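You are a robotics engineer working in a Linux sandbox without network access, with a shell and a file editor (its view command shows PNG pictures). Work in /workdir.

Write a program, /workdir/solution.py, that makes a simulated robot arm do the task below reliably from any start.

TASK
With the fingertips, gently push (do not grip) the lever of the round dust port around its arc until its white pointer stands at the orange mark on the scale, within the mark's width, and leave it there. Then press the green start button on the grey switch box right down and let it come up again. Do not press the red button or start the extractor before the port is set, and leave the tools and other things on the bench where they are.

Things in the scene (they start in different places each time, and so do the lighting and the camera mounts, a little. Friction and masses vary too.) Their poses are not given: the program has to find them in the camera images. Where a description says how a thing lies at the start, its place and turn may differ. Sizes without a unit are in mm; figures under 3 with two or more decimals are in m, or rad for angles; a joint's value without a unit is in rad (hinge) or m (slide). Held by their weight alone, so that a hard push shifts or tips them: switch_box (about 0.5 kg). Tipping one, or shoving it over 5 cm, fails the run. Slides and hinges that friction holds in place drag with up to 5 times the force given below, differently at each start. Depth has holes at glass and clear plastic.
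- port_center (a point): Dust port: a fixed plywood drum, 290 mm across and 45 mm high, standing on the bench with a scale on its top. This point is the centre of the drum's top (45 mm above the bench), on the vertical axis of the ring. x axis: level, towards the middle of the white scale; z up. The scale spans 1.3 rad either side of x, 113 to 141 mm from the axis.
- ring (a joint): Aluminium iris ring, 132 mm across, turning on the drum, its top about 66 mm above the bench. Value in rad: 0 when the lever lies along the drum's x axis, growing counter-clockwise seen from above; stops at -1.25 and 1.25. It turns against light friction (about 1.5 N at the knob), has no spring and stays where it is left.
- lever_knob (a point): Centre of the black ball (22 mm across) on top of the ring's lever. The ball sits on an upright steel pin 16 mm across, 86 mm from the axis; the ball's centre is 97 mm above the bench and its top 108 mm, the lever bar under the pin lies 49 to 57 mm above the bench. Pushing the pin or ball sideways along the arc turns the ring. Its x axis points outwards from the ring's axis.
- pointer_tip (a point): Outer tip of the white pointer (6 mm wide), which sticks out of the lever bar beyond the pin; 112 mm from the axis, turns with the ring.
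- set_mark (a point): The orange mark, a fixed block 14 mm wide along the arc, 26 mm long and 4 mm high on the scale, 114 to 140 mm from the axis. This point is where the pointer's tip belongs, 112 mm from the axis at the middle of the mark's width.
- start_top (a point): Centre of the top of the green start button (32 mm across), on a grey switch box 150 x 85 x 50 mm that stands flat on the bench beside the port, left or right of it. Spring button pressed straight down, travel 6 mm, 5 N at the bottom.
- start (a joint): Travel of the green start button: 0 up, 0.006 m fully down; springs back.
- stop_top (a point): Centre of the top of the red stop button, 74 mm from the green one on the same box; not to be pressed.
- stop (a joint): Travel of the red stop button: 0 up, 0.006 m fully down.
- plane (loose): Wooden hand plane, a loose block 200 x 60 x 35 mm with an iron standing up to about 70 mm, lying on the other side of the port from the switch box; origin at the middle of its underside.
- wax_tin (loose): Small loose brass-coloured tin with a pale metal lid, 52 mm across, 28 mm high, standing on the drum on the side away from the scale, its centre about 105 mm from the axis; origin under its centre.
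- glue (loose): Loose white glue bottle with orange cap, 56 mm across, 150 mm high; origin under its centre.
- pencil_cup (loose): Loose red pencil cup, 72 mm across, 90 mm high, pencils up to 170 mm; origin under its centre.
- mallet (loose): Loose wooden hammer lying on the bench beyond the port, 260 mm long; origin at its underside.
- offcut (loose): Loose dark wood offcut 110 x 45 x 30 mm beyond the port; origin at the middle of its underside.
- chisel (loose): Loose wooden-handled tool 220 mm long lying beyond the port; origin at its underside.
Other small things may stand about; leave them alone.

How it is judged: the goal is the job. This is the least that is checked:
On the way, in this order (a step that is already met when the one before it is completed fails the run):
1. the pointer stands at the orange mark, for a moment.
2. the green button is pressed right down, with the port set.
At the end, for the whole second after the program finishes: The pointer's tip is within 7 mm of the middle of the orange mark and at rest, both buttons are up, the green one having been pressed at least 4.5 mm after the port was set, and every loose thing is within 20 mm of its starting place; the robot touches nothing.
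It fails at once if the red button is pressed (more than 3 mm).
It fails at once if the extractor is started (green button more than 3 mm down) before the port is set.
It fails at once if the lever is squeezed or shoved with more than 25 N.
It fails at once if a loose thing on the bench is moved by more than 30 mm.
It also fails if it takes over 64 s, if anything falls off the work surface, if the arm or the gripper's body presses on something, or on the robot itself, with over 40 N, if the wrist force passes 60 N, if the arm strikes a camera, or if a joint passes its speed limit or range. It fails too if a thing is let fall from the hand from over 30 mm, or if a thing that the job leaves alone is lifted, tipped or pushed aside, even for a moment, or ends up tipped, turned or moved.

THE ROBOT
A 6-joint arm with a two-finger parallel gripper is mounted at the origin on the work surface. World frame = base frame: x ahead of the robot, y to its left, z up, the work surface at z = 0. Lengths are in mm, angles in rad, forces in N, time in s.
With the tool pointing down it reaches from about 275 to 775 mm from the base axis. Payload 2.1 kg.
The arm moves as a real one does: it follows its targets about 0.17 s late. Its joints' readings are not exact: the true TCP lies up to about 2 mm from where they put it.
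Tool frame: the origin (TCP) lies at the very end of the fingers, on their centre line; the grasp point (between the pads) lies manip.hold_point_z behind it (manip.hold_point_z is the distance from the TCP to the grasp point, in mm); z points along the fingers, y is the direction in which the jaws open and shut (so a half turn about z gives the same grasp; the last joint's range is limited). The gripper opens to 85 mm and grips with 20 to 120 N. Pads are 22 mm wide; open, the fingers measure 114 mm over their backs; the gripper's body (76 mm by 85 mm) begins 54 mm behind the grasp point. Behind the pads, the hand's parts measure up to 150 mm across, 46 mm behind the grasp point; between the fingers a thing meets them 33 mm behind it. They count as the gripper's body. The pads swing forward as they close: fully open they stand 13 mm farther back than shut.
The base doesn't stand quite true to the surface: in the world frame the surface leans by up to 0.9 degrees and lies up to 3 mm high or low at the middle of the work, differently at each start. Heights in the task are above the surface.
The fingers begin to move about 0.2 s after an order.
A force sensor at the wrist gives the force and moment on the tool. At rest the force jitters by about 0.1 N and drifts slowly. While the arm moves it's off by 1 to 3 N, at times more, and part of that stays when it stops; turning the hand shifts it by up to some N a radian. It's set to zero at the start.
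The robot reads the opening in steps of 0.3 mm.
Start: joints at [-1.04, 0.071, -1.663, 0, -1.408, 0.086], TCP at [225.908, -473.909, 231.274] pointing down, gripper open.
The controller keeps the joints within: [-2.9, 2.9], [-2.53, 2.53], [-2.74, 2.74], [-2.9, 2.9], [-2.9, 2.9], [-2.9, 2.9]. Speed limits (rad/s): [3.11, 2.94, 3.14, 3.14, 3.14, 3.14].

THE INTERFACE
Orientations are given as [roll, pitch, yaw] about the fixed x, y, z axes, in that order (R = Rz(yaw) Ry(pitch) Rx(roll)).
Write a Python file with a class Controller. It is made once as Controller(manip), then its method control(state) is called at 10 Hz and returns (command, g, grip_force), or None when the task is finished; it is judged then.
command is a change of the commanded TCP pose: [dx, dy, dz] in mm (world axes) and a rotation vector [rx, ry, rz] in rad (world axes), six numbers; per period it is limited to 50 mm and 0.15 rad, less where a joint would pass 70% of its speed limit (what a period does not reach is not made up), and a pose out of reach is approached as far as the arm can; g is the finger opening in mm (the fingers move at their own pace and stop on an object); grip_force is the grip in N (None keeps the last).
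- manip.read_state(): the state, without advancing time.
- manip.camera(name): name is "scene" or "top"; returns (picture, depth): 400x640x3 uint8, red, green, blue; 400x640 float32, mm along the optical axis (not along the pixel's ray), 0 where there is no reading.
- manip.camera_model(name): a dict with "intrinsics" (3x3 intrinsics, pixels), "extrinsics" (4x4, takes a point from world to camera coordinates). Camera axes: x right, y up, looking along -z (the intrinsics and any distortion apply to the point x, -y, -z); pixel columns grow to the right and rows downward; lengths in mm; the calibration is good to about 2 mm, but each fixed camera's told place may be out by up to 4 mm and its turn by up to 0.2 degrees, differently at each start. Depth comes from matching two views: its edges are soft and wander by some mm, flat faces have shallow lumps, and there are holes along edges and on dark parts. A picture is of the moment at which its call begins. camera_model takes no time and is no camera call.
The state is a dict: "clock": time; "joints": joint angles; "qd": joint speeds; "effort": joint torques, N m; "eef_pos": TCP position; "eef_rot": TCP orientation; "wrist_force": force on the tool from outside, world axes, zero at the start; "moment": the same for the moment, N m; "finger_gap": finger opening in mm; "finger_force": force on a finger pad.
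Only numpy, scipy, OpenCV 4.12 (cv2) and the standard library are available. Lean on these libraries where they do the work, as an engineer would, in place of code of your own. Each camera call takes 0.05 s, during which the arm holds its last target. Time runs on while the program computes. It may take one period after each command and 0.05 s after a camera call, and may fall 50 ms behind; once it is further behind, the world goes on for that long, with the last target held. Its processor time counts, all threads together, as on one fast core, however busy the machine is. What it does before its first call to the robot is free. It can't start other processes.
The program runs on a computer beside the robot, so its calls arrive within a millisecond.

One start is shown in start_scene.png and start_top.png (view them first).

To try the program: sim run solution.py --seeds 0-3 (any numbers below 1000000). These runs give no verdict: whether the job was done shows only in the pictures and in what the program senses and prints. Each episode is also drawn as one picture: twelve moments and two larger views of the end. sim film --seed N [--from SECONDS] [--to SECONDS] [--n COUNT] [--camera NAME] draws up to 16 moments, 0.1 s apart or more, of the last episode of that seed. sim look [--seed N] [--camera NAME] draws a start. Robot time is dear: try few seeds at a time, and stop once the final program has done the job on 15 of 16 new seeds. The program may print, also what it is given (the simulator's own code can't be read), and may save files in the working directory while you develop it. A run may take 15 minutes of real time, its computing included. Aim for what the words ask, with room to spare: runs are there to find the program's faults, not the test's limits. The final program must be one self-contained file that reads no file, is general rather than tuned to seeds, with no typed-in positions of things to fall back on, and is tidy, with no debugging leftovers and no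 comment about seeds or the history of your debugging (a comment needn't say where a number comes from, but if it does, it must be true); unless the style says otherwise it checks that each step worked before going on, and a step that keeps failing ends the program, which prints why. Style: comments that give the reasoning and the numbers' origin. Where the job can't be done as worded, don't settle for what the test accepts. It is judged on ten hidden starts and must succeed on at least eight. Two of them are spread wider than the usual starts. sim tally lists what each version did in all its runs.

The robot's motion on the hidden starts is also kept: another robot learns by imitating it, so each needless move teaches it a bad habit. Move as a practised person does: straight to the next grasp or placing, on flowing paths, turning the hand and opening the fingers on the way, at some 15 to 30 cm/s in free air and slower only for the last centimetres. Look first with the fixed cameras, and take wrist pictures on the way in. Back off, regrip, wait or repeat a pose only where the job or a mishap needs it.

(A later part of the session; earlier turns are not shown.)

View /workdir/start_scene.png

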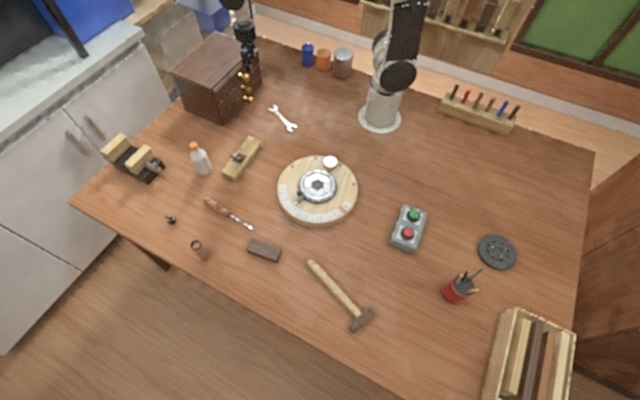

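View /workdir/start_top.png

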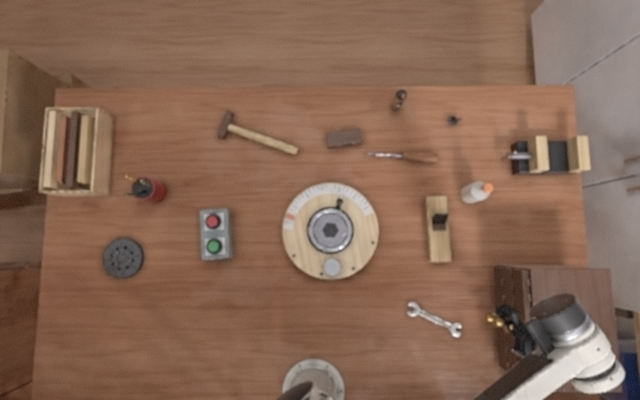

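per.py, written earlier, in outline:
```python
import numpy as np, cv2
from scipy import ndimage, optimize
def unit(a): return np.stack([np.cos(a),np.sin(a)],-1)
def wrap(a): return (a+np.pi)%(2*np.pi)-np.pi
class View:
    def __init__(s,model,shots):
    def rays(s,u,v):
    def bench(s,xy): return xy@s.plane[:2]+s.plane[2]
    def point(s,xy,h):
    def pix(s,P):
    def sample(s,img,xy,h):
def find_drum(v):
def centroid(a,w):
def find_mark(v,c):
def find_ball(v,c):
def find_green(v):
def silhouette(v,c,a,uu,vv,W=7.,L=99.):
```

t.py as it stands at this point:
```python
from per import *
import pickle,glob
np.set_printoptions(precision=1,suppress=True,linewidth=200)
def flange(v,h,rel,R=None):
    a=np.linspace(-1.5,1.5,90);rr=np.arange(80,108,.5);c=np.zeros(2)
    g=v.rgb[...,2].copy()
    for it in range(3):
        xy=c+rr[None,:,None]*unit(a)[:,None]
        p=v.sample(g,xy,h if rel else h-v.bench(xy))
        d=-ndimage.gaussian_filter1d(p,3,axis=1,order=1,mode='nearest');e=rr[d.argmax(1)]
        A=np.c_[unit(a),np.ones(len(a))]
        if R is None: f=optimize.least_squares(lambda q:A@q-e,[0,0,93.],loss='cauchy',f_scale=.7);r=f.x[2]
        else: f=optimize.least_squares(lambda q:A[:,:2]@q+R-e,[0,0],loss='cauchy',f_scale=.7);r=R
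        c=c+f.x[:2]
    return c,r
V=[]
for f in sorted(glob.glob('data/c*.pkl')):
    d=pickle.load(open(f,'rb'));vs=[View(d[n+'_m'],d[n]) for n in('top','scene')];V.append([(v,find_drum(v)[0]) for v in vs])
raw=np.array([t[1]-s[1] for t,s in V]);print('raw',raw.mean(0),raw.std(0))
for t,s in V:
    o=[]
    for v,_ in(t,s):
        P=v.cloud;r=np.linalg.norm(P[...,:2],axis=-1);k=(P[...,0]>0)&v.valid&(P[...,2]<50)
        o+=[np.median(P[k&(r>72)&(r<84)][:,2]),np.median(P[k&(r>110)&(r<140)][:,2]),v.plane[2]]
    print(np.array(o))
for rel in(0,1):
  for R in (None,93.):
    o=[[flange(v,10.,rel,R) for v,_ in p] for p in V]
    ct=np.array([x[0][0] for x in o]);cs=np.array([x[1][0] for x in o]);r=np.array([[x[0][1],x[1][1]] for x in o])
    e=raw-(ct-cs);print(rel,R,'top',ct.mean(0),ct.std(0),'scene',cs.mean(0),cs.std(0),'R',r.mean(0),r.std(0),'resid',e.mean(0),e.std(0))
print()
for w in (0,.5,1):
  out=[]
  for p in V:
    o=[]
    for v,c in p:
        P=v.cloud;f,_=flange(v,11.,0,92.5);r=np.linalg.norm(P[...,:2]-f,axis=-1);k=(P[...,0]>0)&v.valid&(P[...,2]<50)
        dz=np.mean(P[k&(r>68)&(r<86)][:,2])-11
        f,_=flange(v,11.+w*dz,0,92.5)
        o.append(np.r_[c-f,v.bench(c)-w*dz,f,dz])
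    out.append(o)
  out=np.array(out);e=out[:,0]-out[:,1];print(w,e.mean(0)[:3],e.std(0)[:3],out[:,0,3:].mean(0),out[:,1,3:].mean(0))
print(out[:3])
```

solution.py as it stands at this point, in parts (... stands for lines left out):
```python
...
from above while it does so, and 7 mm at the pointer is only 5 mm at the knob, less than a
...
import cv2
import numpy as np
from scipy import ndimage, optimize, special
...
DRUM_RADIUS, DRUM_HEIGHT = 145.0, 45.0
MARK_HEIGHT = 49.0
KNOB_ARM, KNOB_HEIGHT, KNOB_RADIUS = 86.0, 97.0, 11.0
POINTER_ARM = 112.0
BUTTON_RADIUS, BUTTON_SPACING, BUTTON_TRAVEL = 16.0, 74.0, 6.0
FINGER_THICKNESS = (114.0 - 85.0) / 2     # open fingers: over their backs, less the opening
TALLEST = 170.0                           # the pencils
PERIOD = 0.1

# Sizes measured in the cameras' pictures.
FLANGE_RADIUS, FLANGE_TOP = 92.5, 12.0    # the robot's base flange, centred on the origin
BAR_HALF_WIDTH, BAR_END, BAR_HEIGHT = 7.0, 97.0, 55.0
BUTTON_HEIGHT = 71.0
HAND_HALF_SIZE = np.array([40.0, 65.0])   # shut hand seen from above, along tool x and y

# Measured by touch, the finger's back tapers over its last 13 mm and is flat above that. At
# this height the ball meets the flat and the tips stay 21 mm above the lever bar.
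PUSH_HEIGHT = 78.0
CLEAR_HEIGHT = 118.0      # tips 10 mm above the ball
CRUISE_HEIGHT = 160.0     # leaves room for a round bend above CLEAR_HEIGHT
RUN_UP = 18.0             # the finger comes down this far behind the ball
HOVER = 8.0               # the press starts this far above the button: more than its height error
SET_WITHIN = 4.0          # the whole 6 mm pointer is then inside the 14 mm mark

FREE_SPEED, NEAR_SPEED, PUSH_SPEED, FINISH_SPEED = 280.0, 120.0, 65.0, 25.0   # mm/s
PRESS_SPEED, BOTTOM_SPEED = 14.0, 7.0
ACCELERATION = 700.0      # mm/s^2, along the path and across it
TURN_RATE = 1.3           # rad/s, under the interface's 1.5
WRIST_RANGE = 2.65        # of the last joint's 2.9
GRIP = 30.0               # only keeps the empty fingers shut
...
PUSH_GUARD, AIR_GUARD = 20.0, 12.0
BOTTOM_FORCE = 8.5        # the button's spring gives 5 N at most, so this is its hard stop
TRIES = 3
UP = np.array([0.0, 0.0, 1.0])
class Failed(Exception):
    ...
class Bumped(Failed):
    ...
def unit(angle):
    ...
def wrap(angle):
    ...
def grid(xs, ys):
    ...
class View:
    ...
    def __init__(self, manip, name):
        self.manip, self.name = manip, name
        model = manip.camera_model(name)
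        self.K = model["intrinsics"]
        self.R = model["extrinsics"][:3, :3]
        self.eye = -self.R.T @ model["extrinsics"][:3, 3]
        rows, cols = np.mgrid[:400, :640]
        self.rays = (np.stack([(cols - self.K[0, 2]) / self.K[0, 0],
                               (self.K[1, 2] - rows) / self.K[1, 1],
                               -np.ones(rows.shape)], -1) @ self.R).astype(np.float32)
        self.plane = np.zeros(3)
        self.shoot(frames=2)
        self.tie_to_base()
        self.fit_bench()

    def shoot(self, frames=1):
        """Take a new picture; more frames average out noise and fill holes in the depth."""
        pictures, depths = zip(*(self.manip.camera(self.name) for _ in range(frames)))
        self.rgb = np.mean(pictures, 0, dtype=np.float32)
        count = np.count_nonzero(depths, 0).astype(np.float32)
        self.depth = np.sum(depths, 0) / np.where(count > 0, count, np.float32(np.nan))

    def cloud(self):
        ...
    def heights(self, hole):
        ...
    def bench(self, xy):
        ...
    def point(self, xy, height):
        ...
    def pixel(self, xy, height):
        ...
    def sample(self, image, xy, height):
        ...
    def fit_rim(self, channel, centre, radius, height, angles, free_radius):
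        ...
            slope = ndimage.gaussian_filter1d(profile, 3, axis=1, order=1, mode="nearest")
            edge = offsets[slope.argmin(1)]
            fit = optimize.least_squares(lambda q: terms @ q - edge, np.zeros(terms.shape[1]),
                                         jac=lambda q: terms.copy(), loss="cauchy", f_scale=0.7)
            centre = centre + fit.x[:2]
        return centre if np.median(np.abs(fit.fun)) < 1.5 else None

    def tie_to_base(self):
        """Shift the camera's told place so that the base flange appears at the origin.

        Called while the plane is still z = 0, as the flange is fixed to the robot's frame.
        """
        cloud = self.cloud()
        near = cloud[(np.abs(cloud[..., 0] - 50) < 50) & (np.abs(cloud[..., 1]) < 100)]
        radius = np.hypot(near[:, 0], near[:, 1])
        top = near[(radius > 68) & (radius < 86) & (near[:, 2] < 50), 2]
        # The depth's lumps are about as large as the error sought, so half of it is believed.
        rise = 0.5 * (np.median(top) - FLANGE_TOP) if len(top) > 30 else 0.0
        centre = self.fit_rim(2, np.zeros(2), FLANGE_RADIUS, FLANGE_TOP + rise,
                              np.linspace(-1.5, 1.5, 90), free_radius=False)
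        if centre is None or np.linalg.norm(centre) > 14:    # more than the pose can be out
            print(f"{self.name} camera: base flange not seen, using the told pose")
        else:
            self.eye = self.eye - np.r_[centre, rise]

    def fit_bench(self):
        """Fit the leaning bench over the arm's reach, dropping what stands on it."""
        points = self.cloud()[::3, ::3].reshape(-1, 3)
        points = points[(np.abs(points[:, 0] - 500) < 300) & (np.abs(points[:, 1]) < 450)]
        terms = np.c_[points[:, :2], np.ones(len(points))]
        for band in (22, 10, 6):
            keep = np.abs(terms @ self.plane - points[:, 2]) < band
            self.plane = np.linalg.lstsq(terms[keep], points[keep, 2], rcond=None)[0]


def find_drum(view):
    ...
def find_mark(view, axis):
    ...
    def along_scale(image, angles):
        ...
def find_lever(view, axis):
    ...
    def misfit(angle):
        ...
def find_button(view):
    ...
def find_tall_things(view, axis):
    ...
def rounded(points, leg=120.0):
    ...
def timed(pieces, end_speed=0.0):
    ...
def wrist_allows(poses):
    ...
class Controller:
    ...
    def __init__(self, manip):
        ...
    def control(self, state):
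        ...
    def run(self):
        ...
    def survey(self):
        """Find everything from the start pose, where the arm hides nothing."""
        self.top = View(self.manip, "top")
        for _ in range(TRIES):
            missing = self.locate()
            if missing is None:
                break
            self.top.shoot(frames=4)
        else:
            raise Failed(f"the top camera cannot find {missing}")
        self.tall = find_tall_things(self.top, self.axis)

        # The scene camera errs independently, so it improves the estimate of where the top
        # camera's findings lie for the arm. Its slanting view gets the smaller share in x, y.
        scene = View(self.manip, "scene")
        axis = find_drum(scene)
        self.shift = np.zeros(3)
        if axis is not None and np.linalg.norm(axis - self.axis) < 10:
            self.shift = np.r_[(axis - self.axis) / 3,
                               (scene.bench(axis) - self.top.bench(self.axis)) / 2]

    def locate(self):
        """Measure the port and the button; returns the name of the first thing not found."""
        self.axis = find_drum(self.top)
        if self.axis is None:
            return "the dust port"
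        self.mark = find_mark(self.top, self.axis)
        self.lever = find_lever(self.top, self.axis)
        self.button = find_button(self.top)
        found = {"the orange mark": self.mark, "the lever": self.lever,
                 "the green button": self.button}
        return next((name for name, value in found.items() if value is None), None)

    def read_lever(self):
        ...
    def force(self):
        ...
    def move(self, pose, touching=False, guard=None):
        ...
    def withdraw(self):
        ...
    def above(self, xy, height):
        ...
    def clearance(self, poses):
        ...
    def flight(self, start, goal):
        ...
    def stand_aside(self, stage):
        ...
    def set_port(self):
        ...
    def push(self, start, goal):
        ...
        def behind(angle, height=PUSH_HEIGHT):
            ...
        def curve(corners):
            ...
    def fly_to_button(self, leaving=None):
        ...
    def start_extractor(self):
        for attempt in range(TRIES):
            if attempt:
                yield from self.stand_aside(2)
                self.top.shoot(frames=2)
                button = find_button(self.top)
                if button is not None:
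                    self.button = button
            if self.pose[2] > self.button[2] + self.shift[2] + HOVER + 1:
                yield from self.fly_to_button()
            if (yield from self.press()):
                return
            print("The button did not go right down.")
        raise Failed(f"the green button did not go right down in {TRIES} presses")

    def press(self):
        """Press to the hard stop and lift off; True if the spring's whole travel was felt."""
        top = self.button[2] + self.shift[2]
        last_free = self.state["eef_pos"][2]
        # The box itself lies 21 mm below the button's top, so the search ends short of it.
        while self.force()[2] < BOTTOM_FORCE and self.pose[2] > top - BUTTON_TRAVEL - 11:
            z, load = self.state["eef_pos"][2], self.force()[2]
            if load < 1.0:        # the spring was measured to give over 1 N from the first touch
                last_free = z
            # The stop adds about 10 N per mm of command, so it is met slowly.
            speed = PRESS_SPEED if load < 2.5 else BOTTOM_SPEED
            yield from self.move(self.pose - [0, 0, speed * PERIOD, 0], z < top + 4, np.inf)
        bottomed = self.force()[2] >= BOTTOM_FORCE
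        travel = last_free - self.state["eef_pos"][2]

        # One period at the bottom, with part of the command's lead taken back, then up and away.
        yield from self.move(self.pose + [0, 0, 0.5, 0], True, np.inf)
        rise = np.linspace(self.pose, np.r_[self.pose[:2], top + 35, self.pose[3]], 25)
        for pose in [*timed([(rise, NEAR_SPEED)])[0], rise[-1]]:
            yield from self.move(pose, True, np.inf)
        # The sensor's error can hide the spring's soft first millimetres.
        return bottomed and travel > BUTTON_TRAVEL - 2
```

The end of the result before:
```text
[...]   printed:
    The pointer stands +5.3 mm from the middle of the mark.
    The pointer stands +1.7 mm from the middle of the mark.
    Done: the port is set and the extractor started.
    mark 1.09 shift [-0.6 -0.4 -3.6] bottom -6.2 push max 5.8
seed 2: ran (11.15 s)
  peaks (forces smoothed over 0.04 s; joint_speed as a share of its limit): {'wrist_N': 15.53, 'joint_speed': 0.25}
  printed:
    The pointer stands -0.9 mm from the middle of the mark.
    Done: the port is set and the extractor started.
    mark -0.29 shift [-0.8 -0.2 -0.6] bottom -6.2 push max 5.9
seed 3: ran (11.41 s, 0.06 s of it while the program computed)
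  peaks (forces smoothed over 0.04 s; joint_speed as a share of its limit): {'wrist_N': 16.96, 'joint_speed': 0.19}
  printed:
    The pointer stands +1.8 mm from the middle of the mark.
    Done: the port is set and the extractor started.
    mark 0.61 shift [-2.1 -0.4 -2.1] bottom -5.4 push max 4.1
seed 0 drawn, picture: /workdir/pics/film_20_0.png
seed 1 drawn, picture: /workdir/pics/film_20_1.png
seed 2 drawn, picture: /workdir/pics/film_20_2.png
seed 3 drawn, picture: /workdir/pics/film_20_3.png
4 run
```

```bash
cd /workdir; cat > v6.py <<'E'
import numpy as np,cv2,pickle,glob,sys
fs=sorted(glob.glob('data/r*.pkl'))[-int(sys.argv[1]):]
D=[pickle.load(open(f,'rb')) for f in fs]
top=np.hstack([d['im'] for d in D]);pl=[]
for d in D:
    im=np.full((400,300,3),255,np.uint8);L=d['log']
    t=np.array([l[0]['clock'] for l in L]);p=np.array([l[0]['eef_pos'] for l in L]);F=np.array([np.linalg.norm(l[2]) for l in L])
    v=np.r_[0,np.linalg.norm(np.diff(p,axis=0),axis=1)/np.diff(t)]
    for y,c in((v*1.2,(255,0,0)),(p[:,2]*1.2,(0,150,0)),(F*10,(0,0,255))):
        cv2.polylines(im,[np.c_[t/t[-1]*295,395-y].astype(np.int32)],False,c,1,cv2.LINE_AA)
    pl.append(im)
cv2.imwrite('pics/z.png',cv2.resize(np.vstack([top,np.hstack(pl)]),None,fx=1.3,fy=1.3))
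E
python3 v6.py 4
```

View /workdir/pics/z.png

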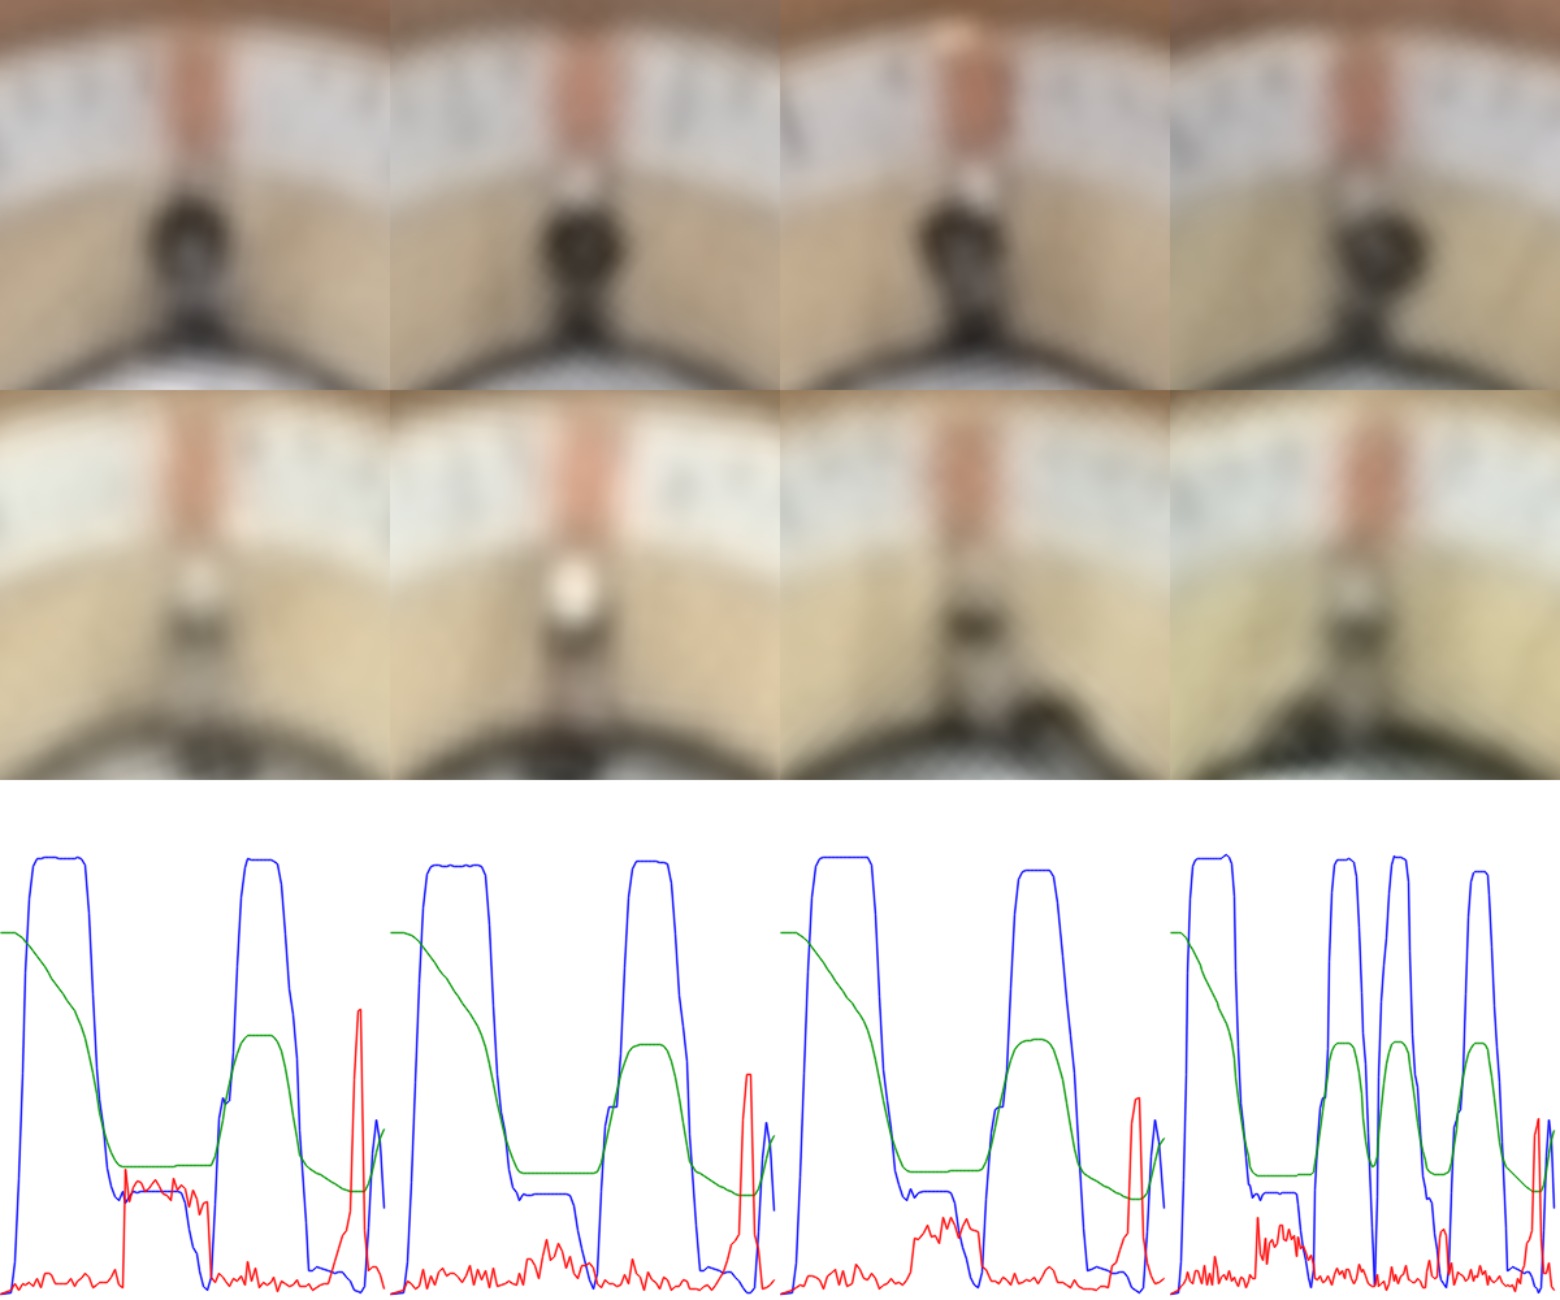

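```bash
cd /workdir; cat >> tail.py <<'E'
class Rec:
    def __init__(s,m): s.m=m;s.pics=[]
    def camera_model(s,n): return s.m.camera_model(n)
    def camera(s,n):
        p=s.m.camera(n);s.pics.append((n,p));return p
Mid=Controller
class Controller(Mid):
    def __init__(s,m): Mid.__init__(s,Rec(m));s.ev=[]
    def fly_to_button(s,leaving=None):
        s.ev.append(dict(n=len(s.log),start=s.lever,scene=s.manip.m.camera('scene'),npic=len(s.manip.pics)))
        yield from Mid.fly_to_button(s,leaving)
    def control(s,st):
        r=Mid.control(s,st)
        if r is None: pickle.dump(dict(log=s.log,ev=s.ev,pics=s.manip.pics,M={n:s.manip.camera_model(n) for n in('top','scene')}),open('data/f%d.pkl'%time.time_ns(),'wb'))
        return r
E
cat solution.py tail.py > dev.py; sim run dev.py --seeds 200-207 | grep -v -e drawn -e printed
```

```text
seed 200: ran (12.07 s, 0.07 s of it while the program computed)
  peaks (forces smoothed over 0.04 s; joint_speed as a share of its limit): {'wrist_N': 15.47, 'joint_speed': 0.27}
    The pointer stands -1.3 mm from the middle of the mark.
    Done: the port is set and the extractor started.
    mark 0.24 shift [-2.9 -0.6  1.4] bottom -2.7 push max 10.0
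seed 201: ran (12.9 s)
  peaks (forces smoothed over 0.04 s; joint_speed as a share of its limit): {'wrist_N': 21.12, 'joint_speed': 0.21}
    The pointer stands +0.3 mm from the middle of the mark.
    Done: the port is set and the extractor started.
    mark 0.79 shift [-1.5 -1.  -1.2] bottom -5.4 push max 9.7
seed 202: ran (11.5 s)
  peaks (forces smoothed over 0.04 s; joint_speed as a share of its limit): {'wrist_N': 20.08, 'joint_speed': 0.21}
    The pointer stands +3.9 mm from the middle of the mark.
    Done: the port is set and the extractor started.
    mark 1.06 shift [-2.3 -0.4 -2.9] bottom -5.3 push max 9.8
seed 203: ran (11.6 s)
  peaks (forces smoothed over 0.04 s; joint_speed as a share of its limit): {'wrist_N': 18.01, 'joint_speed': 0.2}
    The pointer stands +0.1 mm from the middle of the mark.
    Done: the port is set and the extractor started.
    mark 0.35 shift [-1.4 -0.3 -2.5] bottom -8.1 push max 9.5
seed 204: ran (12.36 s, 0.06 s of it while the program computed)
  peaks (forces smoothed over 0.04 s; joint_speed as a share of its limit): {'wrist_N': 20.54, 'joint_speed': 0.24}
    The pointer stands +0.1 mm from the middle of the mark.
    Done: the port is set and the extractor started.
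    mark 0.18 shift [-1.3 -0.5 -2.7] bottom -5.6 push max 13.0
seed 205: ran (11.2 s)
  peaks (forces smoothed over 0.04 s; joint_speed as a share of its limit): {'wrist_N': 16.17, 'joint_speed': 0.21}
    The pointer stands +2.0 mm from the middle of the mark.
    Done: the port is set and the extractor started.
    mark -0.06 shift [-0.6 -0.  -0.5] bottom -6.5 push max 4.9
seed 206: ran (11.7 s)
  peaks (forces smoothed over 0.04 s; joint_speed as a share of its limit): {'wrist_N': 17.41, 'joint_speed': 0.2}
    The pointer stands +2.9 mm from the middle of the mark.
    Done: the port is set and the extractor started.
    mark 0.73 shift [-2.6 -1.1  1.8] bottom -4.2 push max 5.5
seed 207: ran (16.37 s, 0.07 s of it while the program computed)
  peaks (forces smoothed over 0.04 s; joint_speed as a share of its limit): {'wrist_N': 16.48, 'joint_speed': 0.3}
    The pointer stands +5.0 mm from the middle of the mark.
    The pointer stands +3.3 mm from the middle of the mark.
    Done: the port is set and the extractor started.
    mark 0.62 shift [-0.7 -1.3 -2.5] bottom -8.0 push max 9.9
8 run
```

```bash
cd /workdir; cat > an.py <<'E'
import numpy as np,pickle,glob,solution as S
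from solution import unit
np.set_printoptions(precision=1,suppress=True,linewidth=220)
class M:
    def __init__(s,d): s.d=d;s.i={'top':0,'scene':0};s.p={n:[p for k,p in d['pics'] if k==n] for n in s.i}
    def camera_model(s,n): return s.d['M'][n]
    def camera(s,n): s.i[n]+=1;return s.p[n][s.i[n]-1]
rows=[]
for f in sorted(glob.glob('data/f*.pkl')):
    d=pickle.load(open(f,'rb'));m=M(d);T=S.View(m,'top');C=S.View(m,'scene')
    told=lambda n:-d['M'][n]['extrinsics'][:3,:3].T@d['M'][n]['extrinsics'][:3,3]
    at,ac=S.find_drum(T),S.find_drum(C);ft,fc=told('top')-T.eye,told('scene')-C.eye
    for e in d['ev']:
        T.shoot();l=S.find_lever(T,at);way=np.sign(l-e['start']);t=unit(l+np.pi/2)
        ps=np.array([x[0]['eef_pos'] for x in d['log'][e['n']-3:e['n']+3]]);p=ps[np.argmax(way*ps[:,:2]@t)]
        F=np.mean([-way*x[2][:2]@unit(x[0]['eef_rot'][2]+np.pi/2) for x in d['log'][e['n']-6:e['n']]])
        ball=T.point(at+86*unit(l),97.)[:2]
        # true centre minus top estimate, along t
        err=(p[:2]+way*25.5*t-ball)@t
        rows.append((l,way,abs(F),err,*(ac-at),*ft,*fc))
        print('l %.2f way %+d F %.1f err %.1f'%(l,way,abs(F),err),'scene-top',ac-at,'fl top',ft,'fl scene',fc,'slope',T.plane[:2]*1e3,at)
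R=np.array(rows);t=unit(R[:,0]+np.pi/2)
def fit(name,cols):
    A=np.column_stack(cols);x=np.linalg.lstsq(A,R[:,3],rcond=None)[0];r=R[:,3]-A@x;print(name,np.round(x,2).tolist(),'rms %.2f'%np.sqrt(r@r/(len(r)-len(x))),r)
print('raw',np.sqrt(np.mean(R[:,3]**2)))
fit('x,way',[t[:,0],R[:,1]])
fit('x,y,way',[t[:,0],t[:,1],R[:,1]])
fit('x,way,scene',[t[:,0],R[:,1],(t*R[:,4:6]).sum(1)])
fit('x,way,flange',[t[:,0],R[:,1],(t*R[:,6:8]).sum(1)])
fit('x,way,F',[t[:,0],R[:,1],R[:,1]*R[:,2]])
E
python3 an.py
```

```text
l 1.10 way +1 F 6.6 err -1.1 scene-top [-6.9 -1.3] fl top [3.8 0.  0.2] fl scene [ 8.2 -3.   0.3] slope [-0.7  2.9] [448.8 -67.6]
l 0.79 way +1 F 5.8 err 0.2 scene-top [-4.5 -2.9] fl top [ 2.   2.6 -1.8] fl scene [7.6 4.8 0.2] slope [5.5 9.5] [613.   75.9]
l 0.35 way +1 F 7.0 err 0.0 scene-top [-4.2 -1. ] fl top [0.1 4.6 1. ] fl scene [13.3 -1.9  5. ] slope [ 4.  -3.8] [458.   25.5]
l 0.23 way +1 F 6.7 err 0.8 scene-top [-8.7 -1.8] fl top [-3.  -4.6 -5.9] fl scene [ 5.6  0.3 -1. ] slope [13.1 -4.6] [552.7 -73.4]
l -0.04 way +1 F 3.0 err -1.5 scene-top [-1.9 -0.1] fl top [ 1.7  1.6 -1.6] fl scene [ 1.6 -1.5  0.9] slope [5.7 3.1] [581.9  70.4]
l 0.18 way +1 F 7.5 err -0.4 scene-top [-3.8 -1.6] fl top [ 5.1 -1.4  0.5] fl scene [ 6.3  4.8 -1.6] slope [4.4 4.3] [567.7 110.7]
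l 0.76 way +1 F 3.3 err -1.1 scene-top [-7.9 -3.2] fl top [-1.4 -0.7 -5.5] fl scene [10.9  4.7  3.5] slope [ 7.1 -2.4] [575.3 -16.9]
l 0.67 way +1 F 5.5 err -4.3 scene-top [-2.1 -3.8] fl top [-0.8 -0.6  3.5] fl scene [-0.2  1.5 -0.5] slope [-11.6  -1. ] [462.  -65.3]
l 0.65 way -1 F 3.2 err -6.8 scene-top [-2.1 -3.8] fl top [-0.8 -0.6  3.5] fl scene [-0.2  1.5 -0.5] slope [-11.6  -1. ] [462.  -65.3]
raw 2.790284980563801
x,way [4.67, 1.52] rms 2.15 [ 1.6  2.   0.1  0.4 -3.2 -1.   0.6 -2.9 -2.5]
x,y,way [2.76, -2.94, 2.77] rms 1.66 [-0.   1.5  1.   1.5 -1.4  0.3  0.1 -3.  -0. ]
x,way,scene [5.76, 1.15, 0.68] rms 1.64 [-0.9  2.3  0.5  0.9 -2.7  0.1 -0.5 -0.7 -1. ]
x,way,flange [4.8, 1.52, -0.16] rms 2.28 [ 1.1  2.2  0.8 -0.2 -2.9 -1.4  0.7 -2.8 -2.4]
x,way,F [4.8, 1.13, 0.08] rms 2.32 [ 1.5  2.  -0.   0.2 -3.  -1.2  0.8 -2.9 -2.5]
```

```bash
cd /workdir; cat > an2.py <<'E'
exec(open('an.py').read().split('rows=[]')[0])
import cv2
cols=[];fl=[]
for f in sorted(glob.glob('data/f*.pkl')):
    d=pickle.load(open(f,'rb'));m=M(d);T=S.View(m,'top');C=S.View(m,'scene');at,ac=S.find_drum(T),S.find_drum(C)
    e=d['ev'][0];g=S.grid(np.arange(140,-30,-.7),np.arange(120,-120,-1.))
    g=S.grid(np.arange(130,-30,-1.),np.arange(120,-120,-1.));mt=T.plane[2];T2=T.plane.copy();T.plane=np.zeros(3)
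    im=cv2.remap(T.rgb,T.pixel(g,12.).astype(np.float32),None,cv2.INTER_CUBIC).clip(0,255).astype(np.uint8)[...,::-1].copy();cv2.putText(im,'%.1f'%mt,(3,15),0,.5,(255,255,255));T.plane=T2
    T.shoot();l=S.find_lever(T,at)
    g=S.grid(np.arange(150,54,-.4),np.arange(48,-48,-.4));xy=ac+g[...,:1]*unit(l)+g[...,1:]*unit(l+np.pi/2);uv=C.pixel(xy,55.).astype(np.float32)
    a=cv2.remap(e['scene'][0].astype(np.float32),uv,None,cv2.INTER_CUBIC);b=cv2.remap(C.rgb,uv,None,cv2.INTER_CUBIC)
    cols.append(np.vstack([a.clip(0,255).astype(np.uint8)[...,::-1],(128+(a/b-1)*300).clip(0,255).astype(np.uint8)[...,::-1],im]))
cv2.imwrite('pics/z.png',np.hstack(cols))
E
python3 an2.py
```

View /workdir/pics/z.png

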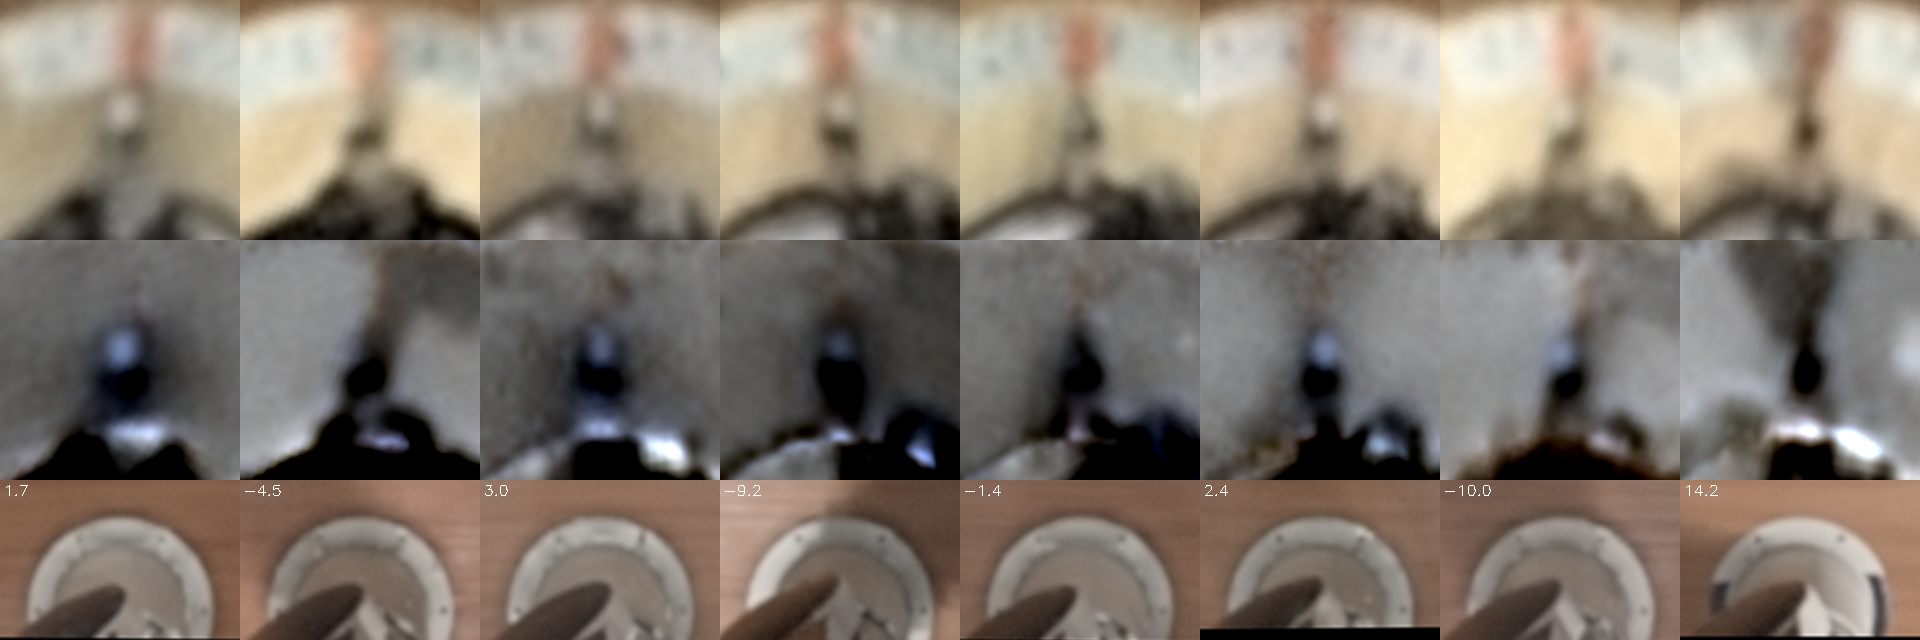

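```bash
cd /workdir; cat > an3.py <<'E'
exec(open('an.py').read().split('rows=[]')[0])
import per
class MC:
    def __init__(s,d): s.d=d;s.i=0
    def camera_model(s,n): return s.d[n+'_m']
    def camera(s,n): s.i+=1;return s.d[n][s.i%3]
# truth per run: a world point q and direction t such that the true axis a has (a-q).t = 0, and the button's true z
cases=[]
for f in sorted(glob.glob('data/f*.pkl')):
    d=pickle.load(open(f,'rb'));m=M(d);T=S.View(m,'top');at=S.find_drum(T);b=S.find_button(T);e=d['ev'][0]
    T.shoot();l=S.find_lever(T,at);t=unit(l+np.pi/2)
    ps=np.array([x[0]['eef_pos'] for x in d['log'][e['n']-3:e['n']+3]]);p=ps[np.argmax(ps[:,:2]@t)]
    q=at+p[:2]+25.5*t-T.point(at+86*unit(l),97.)[:2]
    zb=min(x[0]['eef_pos'][2] for x in d['log'] if np.linalg.norm(x[0]['eef_pos'][:2]-b[:2])<20)+6
    cases.append(({n:(d['M'][n],m.p[n][:2]) for n in('top','scene')},q,t,zb))
for f,miss,bot in zip(np.array(sorted(glob.glob('data/c*.pkl')))[[2,1,0,3]],(-.8,5.3,-.9,1.8),(-6.9,-6.2,-6.2,-5.4)):
    d=pickle.load(open(f,'rb'));c=S.Controller(MC(d));c.survey();t=unit(c.mark+np.pi/2)
    cases.append(({n:(d[n+'_m'],d[n][:2]) for n in('top','scene')},c.axis+c.shift[:2]-miss*86/112*t,t,c.button[2]+c.shift[2]+bot+6))
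pickle.dump(cases,open('data/cases.pkl','wb'))
E
python3 an3.py; cat > an4.py <<'E'
import pickle,numpy as np,per,solution as S
np.set_printoptions(precision=1,suppress=True,linewidth=220)
exec(open('t.py').read().split('V=[]')[0])
rows=[]
for cams,q,t,zb in pickle.load(open('data/cases.pkl','rb')):
    v=View(*cams['top']);c,R,_,_=find_drum(v);uv,hh,_=find_green(v);ray=v.rays(*uv);b=v.eye+ray*(70-v.eye[2])/ray[2]
    zerr=v.bench(b[:2])+71-zb
    P=v.cloud;r=np.linalg.norm(P[...,:2],axis=-1);k=(P[...,0]>0)&v.valid&(P[...,2]<50);m1=np.median(P[k&(r>68)&(r<86)][:,2])-12
    f,_=flange(v,12.,0,92.5);f2,Rf=flange(v,12.,0)
    s=View(*cams['scene']);cs,Rs,_,_=find_drum(s)
    rows.append((zerr,m1,(145.2-R)/145*1150,(q-c)@t,(q-c+f)@t,(q-c+f2)@t,(q-cs)@t,t[0]*10,*f,*f2,Rf,v.plane[2]-zerr,c[0]))
print('zerr m1 eR | raw flange freeR sceneRaw | tx f f2 Rf bench0');print(np.array(rows))
E
python3 an4.py
```

```text
zerr m1 eR | raw flange freeR sceneRaw | tx f f2 Rf bench0
[[  2.4   0.4   0.7   2.3  -1.   -1.1   2.1  -8.9   3.7   0.1   3.9   0.1  92.4  -0.5 452.5]
 [ -1.2  -3.6  -1.   -0.2  -0.1  -1.2   1.   -7.1   2.6   2.8   4.    2.6  91.3  -5.1 615. ]
 [  5.7   2.1   5.2  -4.2   0.1  -0.2   5.8  -3.4  -0.2   4.5   0.6   4.6  91.9  -1.6 458.1]
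 [-10.6 -11.7 -14.9   4.6   0.2   0.3   1.6  -2.2  -1.3  -4.8  -1.5  -4.8  92.7  -4.6 549.7]
 [ -0.5  -3.1  -3.8  -3.1  -1.4  -1.4   0.1   0.4   2.2   1.6   2.8   1.6  92.   -2.4 583.6]
 [  2.8   0.9   0.3   1.9  -0.4  -0.5  -3.1  -1.8   5.   -1.4   6.1  -1.4  91.7   0.1 572.8]
 [ -9.1 -11.   -8.7  -1.6  -2.4  -3.1  -0.2  -6.9   0.3  -0.9   1.3  -0.8  91.6  -6.5 573.9]
 [  8.    7.    3.6  -4.3  -3.7  -3.   -3.9  -6.2  -1.7  -0.6  -2.7  -0.5  93.3   9.7 461.2]
 [  1.9  -0.2  -3.1   0.    1.1   1.2   0.4  -1.7   0.    1.1   0.1   1.2  92.4   3.7 526.6]
 [  5.4   3.6   5.3  -4.3  -3.3  -3.9   1.   -8.9   1.1   4.2   1.8   4.2  91.9   6.  598.9]
 [  1.5   1.6  -3.8  -1.    0.5   0.5  -0.3   2.8   2.3   0.9   2.5   0.8  92.3  -1.4 543.9]
 [  3.    2.7   2.1   2.2  -0.5  -0.3   1.2  -5.8   0.4  -3.    0.   -3.   92.8  -8.6 534.5]]
```

```bash
cd /workdir; python3 - <<'E'
s=open('solution.py').read()
a=s.index('    def tie_to_base(self):');b=s.index('    def fit_bench(self):')
s=s[:a]+'''    def tie_to_base(self):
        """Correct the camera so that the base flange appears where it is, at the origin.

        Called while the plane is still z = 0, as the flange is fixed to the robot's frame.
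        """
        centre = self.fit_rim(2, np.zeros(2), FLANGE_RADIUS, FLANGE_TOP,
                              np.linspace(-1.5, 1.5, 90), free_radius=False)
        if centre is None or np.linalg.norm(centre) > 18:    # more than the pose can be out
            print(f"{self.name} camera: base flange not seen, using the told pose")
            return
        self.eye = self.eye - np.r_[centre, 0.0]

        # Checked by touch and by the drum's apparent size, the depth's scale is out by up to
        # 1 %, or 12 mm of height. The flange's flat top gives the right scale.
        cloud = self.cloud()
        radius = np.hypot(cloud[..., 0], cloud[..., 1])
        top = cloud[(radius > 68) & (radius < 86) & (cloud[..., 0] > 0) & (cloud[..., 2] < 50), 2]
        if len(top) > 30:
            self.depth_scale = float((self.eye[2] - FLANGE_TOP) / (self.eye[2] - np.median(top)))
            self.depth *= self.depth_scale

'''+s[b:]
s=s.replace("FLANGE_RADIUS, FLANGE_TOP = 92.5, 12.0 ","FLANGE_RADIUS, FLANGE_TOP = 92.5, 10.5 ")
s=s.replace("        self.plane = np.zeros(3)\n","        self.plane, self.depth_scale = np.zeros(3), 1.0\n")
s=s.replace("self.depth = np.sum(depths, 0) / np.where(count > 0, count, np.float32(np.nan))","self.depth = self.depth_scale * np.sum(depths, 0) / np.where(count > 0, count, np.nan)")
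open('solution.py','w').write(s)
E
cat > an5.py <<'E'
import pickle,numpy as np,solution as S,glob
np.set_printoptions(precision=1,suppress=True,linewidth=220)
class M:
    def __init__(s,c): s.c=c;s.i=0
    def camera_model(s,n): return s.c[n][0]
    def camera(s,n): s.i+=1;return s.c[n][1][s.i%2]
def go(cams):
    m=M(cams);T=S.View(m,'top');C=S.View(m,'scene');at,ac=S.find_drum(T),S.find_drum(C)
    u=C.eye[:2]-ac;u/=np.linalg.norm(u);n=np.array([-u[1],u[0]]);return T,C,at,ac,u,n
rows=[]
for cams,q,t,zb in pickle.load(open('data/cases.pkl','rb')):
    T,C,at,ac,u,n=go(cams);d=ac-at
    rows.append(((q-at)@t,(q-at-.5*n*(d@n))@t,(q-at-.5*d*[0,1])@t,(q-at-.5*d)@t,(q-ac)@t,d@u,d@n,t[0]*10,S.find_button(T)[2]-zb,C.bench(ac)-T.bench(at)))
R=np.array(rows);print(R);print(R.mean(0));print(R.std(0))
o=[]
for f in sorted(glob.glob('data/c1*.pkl')):
    d=pickle.load(open(f,'rb'));T,C,at,ac,u,n=go({k:(d[k+'_m'],d[k]) for k in('top','scene')});o.append(((ac-at)@u,(ac-at)@n,*(ac-at)))
print(np.mean(o,0),np.std(o,0))
E
python3 an5.py
```

```text
[[-0.6 -1.4 -0.8 -2.2 -3.8 -2.6  2.  -8.9  1.4 -0.9]
 [ 0.1  0.6  0.7  0.1  0.2 -2.  -1.2 -7.1  1.6 -1.5]
 [ 0.2 -0.   0.6  0.  -0.2 -3.5  0.5 -3.4  1.7 -4.4]
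 [-0.1 -0.8  0.5 -0.   0.1 -4.7  1.3 -2.2 -0.9  0.9]
 [-1.4 -1.6 -1.4 -1.4 -1.3 -1.2  0.5  0.4  1.4 -4.2]
 [-0.4 -0.   0.2  0.   0.5 -1.5 -0.8 -1.8  2.3 -0.9]
 [-2.7 -2.2 -1.4 -2.8 -2.9 -5.5 -1.  -6.9  0.3 -2.6]
 [-2.9 -2.  -1.4 -2.5 -2.2 -4.8 -1.7 -6.2 -1.3 -0.8]
 [ 1.1  0.3  0.7  0.4 -0.2 -2.6  1.7 -1.7  0.5 -2. ]
 [-2.4 -2.9 -2.6 -3.  -3.6 -0.1  1.4 -8.9  0.4  3.5]
 [-0.  -0.3  0.   0.4  0.8 -2.4  0.7  2.8 -1.3  1.3]
 [ 0.  -0.7  0.1 -1.  -2.  -3.4  1.5 -5.8 -1.4  1.2]]
[-0.8 -0.9 -0.4 -1.  -1.2 -2.9  0.4 -4.1  0.4 -0.9]
[1.2 1.1 1.  1.3 1.6 1.5 1.2 3.6 1.3 2.2]
[-1.4  1.2 -1.8  0.4] [1.7 0.9 1.7 1.1]
```

```bash
cd /workdir; python3 - <<'E'
s=open('solution.py').read()
a=s.index('        # The scene camera errs independently');b=s.index('    def locate(self):')
s=s[:a]+'''        # The flange cannot show a camera's turn about the vertical, which puts the port out by up
        # to 2 mm in y. The scene camera's error there is independent, so the two are averaged.
        # Its x is not used: from its slant the walls of flange and drum blur their rims.
        axis = find_drum(View(self.manip, "scene"))
        self.shift = np.zeros(3)
        if axis is not None and abs(axis[1] - self.axis[1]) < 6:
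            self.shift[1] = (axis[1] - self.axis[1]) / 2

'''+s[b:]
s=s.replace("self.button[2] + self.shift[2]","self.button[2]")
s=s.replace("SET_WITHIN = 4.0 ","SET_WITHIN = 4.0 ")
open('solution.py','w').write(s)
E
cat > inj.py <<'E'

_fl=find_lever;calls=[0]
def find_lever(v,a):
    calls[0]+=1
    return None if calls[0]==2 else _fl(v,a)
B=Controller
class Controller(B):
    n=0;p=0
    def move(s,pose,touching=False,guard=None):
        if touching and guard is None:
            s.n+=1
            if s.n==8: guard=1e-3
        yield from B.move(s,pose,touching,guard)
    def press(s):
        s.p+=1
        r=yield from B.press(s)
        print('press',r,s.state['clock']);return r and s.p>1
E
cat solution.py inj.py > dev2.py; sim run dev2.py --seeds 114; cat solution.py tail.py > dev.py; sim run dev.py --seeds 101-102 | grep -v -e printed
```

```text
seed 114: ran (22.55 s)
  peaks (forces smoothed over 0.04 s; joint_speed as a share of its limit): {'wrist_N': 15.43, 'joint_speed': 0.2}
  printed:
    Push broken off: the hand met 6 N.
    The pointer stands -95.0 mm from the middle of the mark.
    The pointer stands +0.7 mm from the middle of the mark.
    press True 15.95
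    The button did not go right down.
    press True 21.25
    Done: the port is set and the extractor started.
seed 114 drawn, picture: /workdir/pics/film_29_114.png
1 run
seed 101: ran (10.8 s)
  peaks (forces smoothed over 0.04 s; joint_speed as a share of its limit): {'wrist_N': 22.21, 'joint_speed': 0.23}
    The pointer stands +0.4 mm from the middle of the mark.
    Done: the port is set and the extractor started.
    mark 0.08 shift [ 0.  -0.6  0. ] bottom -7.7 push max 8.8
seed 102: ran (10.65 s, 0.05 s of it while the program computed)
  peaks (forces smoothed over 0.04 s; joint_speed as a share of its limit): {'wrist_N': 22.78, 'joint_speed': 0.31}
    The pointer stands +2.4 mm from the middle of the mark.
    Done: the port is set and the extractor started.
    mark -0.13 shift [0.  0.4 0. ] bottom -6.8 push max 9.3
seed 101 drawn, picture: /workdir/pics/film_31_101.png
seed 102 drawn, picture: /workdir/pics/film_31_102.png
2 run
```

View /workdir/pics/film_29_114.png

View /workdir/pics/film_31_101.png

```bash
cd /workdir; python3 - <<'E'
import numpy as np,pickle,glob
for f in sorted(glob.glob('data/r*.pkl'))[-5:]:
    d=pickle.load(open(f,'rb'));b=d['button']
    L=[l for l in d['log'] if np.linalg.norm(l[0]['eef_pos'][:2]-b[:2])<20 and l[0]['eef_pos'][2]<b[2]+14]
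    print(' '.join('%.1f:%.1f'%(l[0]['eef_pos'][2]-b[2],l[2][2]) for l in L)); print('  xy err',(L[-6][0]['eef_pos']-b)[:2].round(1), 'side force',np.round(max(np.linalg.norm(l[2][:2]) for l in L),1))
E
```

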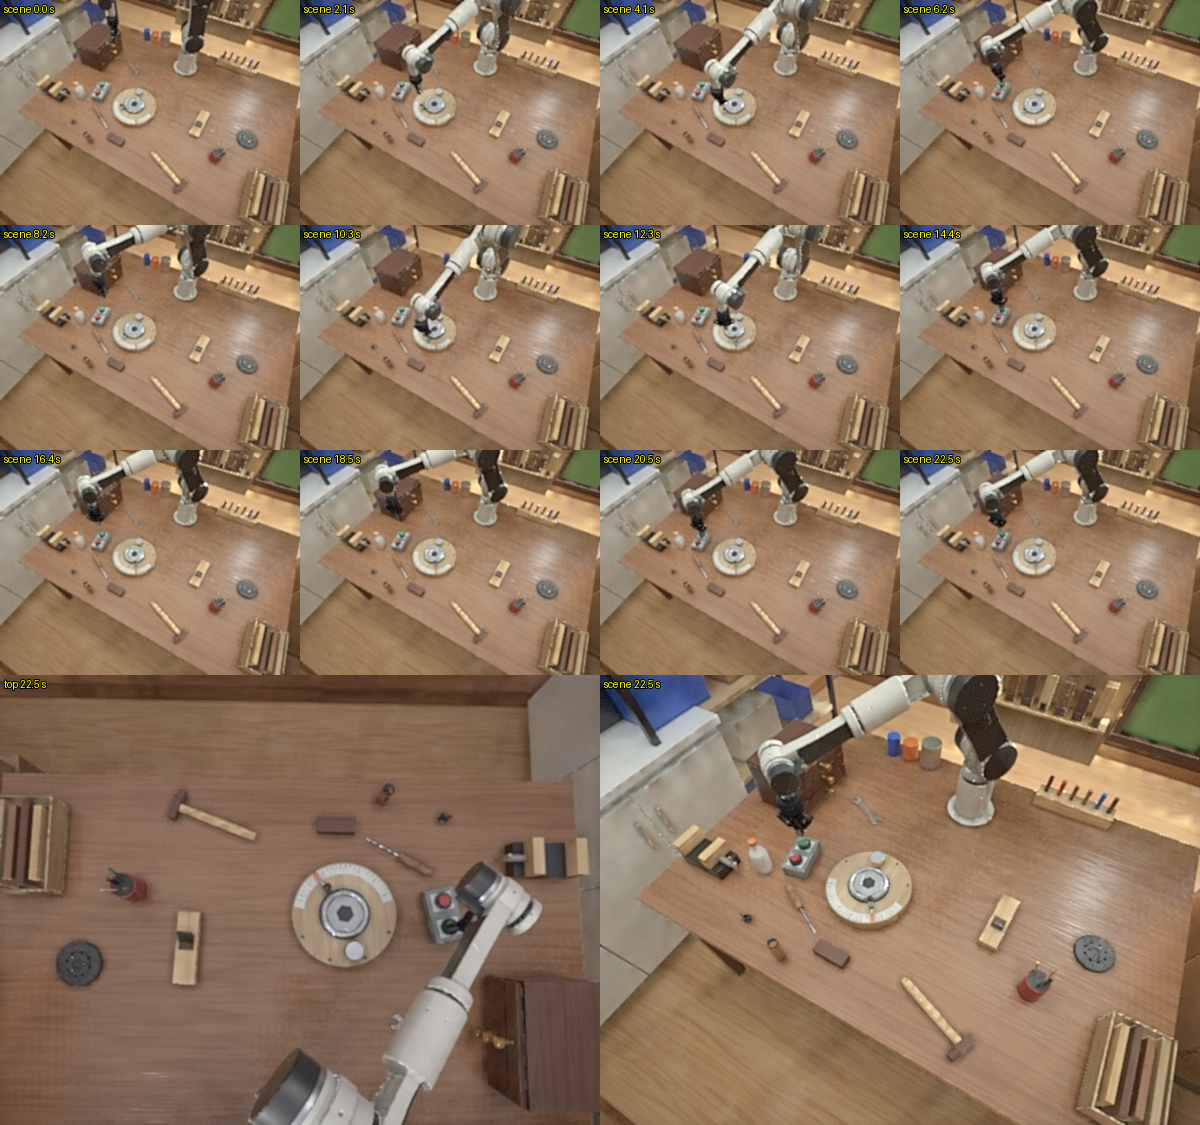

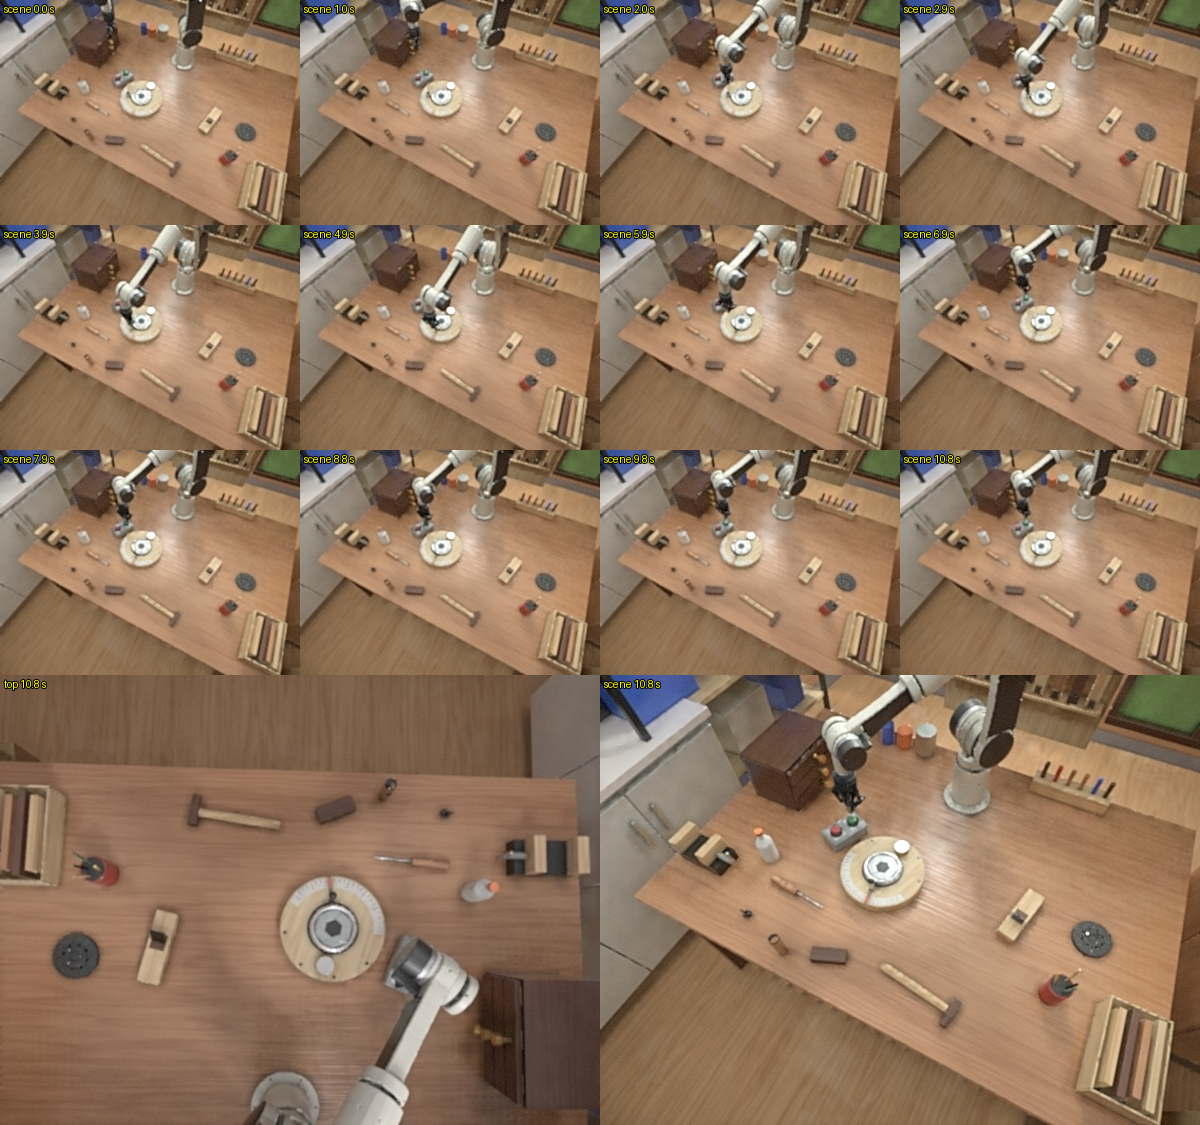

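```text
10.1:0.5 8.6:0.7 7.1:0.2 5.4:-0.1 3.8:-0.2 2.3:0.3 0.8:-0.4 -0.5:2.1 -1.9:3.0 -3.2:3.9 -4.3:4.8 -5.0:5.0 -5.5:15.2 -5.6:19.9 -5.6:20.1 -5.1:4.2 -0.8:2.6 7.9:-1.0
  xy err [ 0.2 -0.2] side force 5.7
9.5:0.2 8.2:0.4 6.7:-0.0 5.1:0.1 3.4:0.2 1.9:2.0 0.7:2.4 -0.7:3.8 -2.1:4.2 -3.1:4.4 -3.9:4.9 -4.2:13.6 -4.2:17.0 -4.2:17.2 -3.9:4.3 -0.4:1.9 7.9:-1.8
  xy err [ 0.2 -0.1] side force 5.2
10.0:-0.3 10.6:-0.4 10.1:0.5 8.6:0.0 7.1:-0.2 5.4:-0.1 3.8:-0.1 2.3:-0.3 0.8:0.2 -0.6:-0.1 -2.0:1.5 -3.3:2.6 -4.6:3.5 -5.7:3.8 -6.4:4.3 -7.2:4.5 -7.9:9.0 -8.0:16.1 -8.0:16.2 -7.4:4.5 -2.6:0.9 6.6:0.7
  xy err [ 0.1 -0.2] side force 4.9
9.9:-1.1 8.5:0.1 7.0:-0.1 5.3:-0.2 3.7:0.1 2.1:0.1 0.7:-0.3 -0.7:0.9 -2.0:2.2 -3.4:3.1 -4.8:2.8 -5.8:4.3 -6.6:7.6 -6.7:16.2 -6.8:21.5 -6.8:21.6 -6.4:4.0 -2.2:1.7 6.6:-1.0
  xy err [ 0.1 -0.2] side force 6.4
9.6:-0.3 8.2:-0.2 6.8:-0.0 5.1:-0.4 3.6:0.2 2.1:0.1 0.6:0.4 -0.8:0.4 -2.1:2.0 -3.5:2.4 -4.8:3.7 -6.2:4.1 -7.2:4.5 -7.6:16.9 -7.7:21.7 -7.7:21.6 -7.2:4.5 -2.7:0.4 6.3:0.8
  xy err [ 0.2 -0.1] side force 5.3
```

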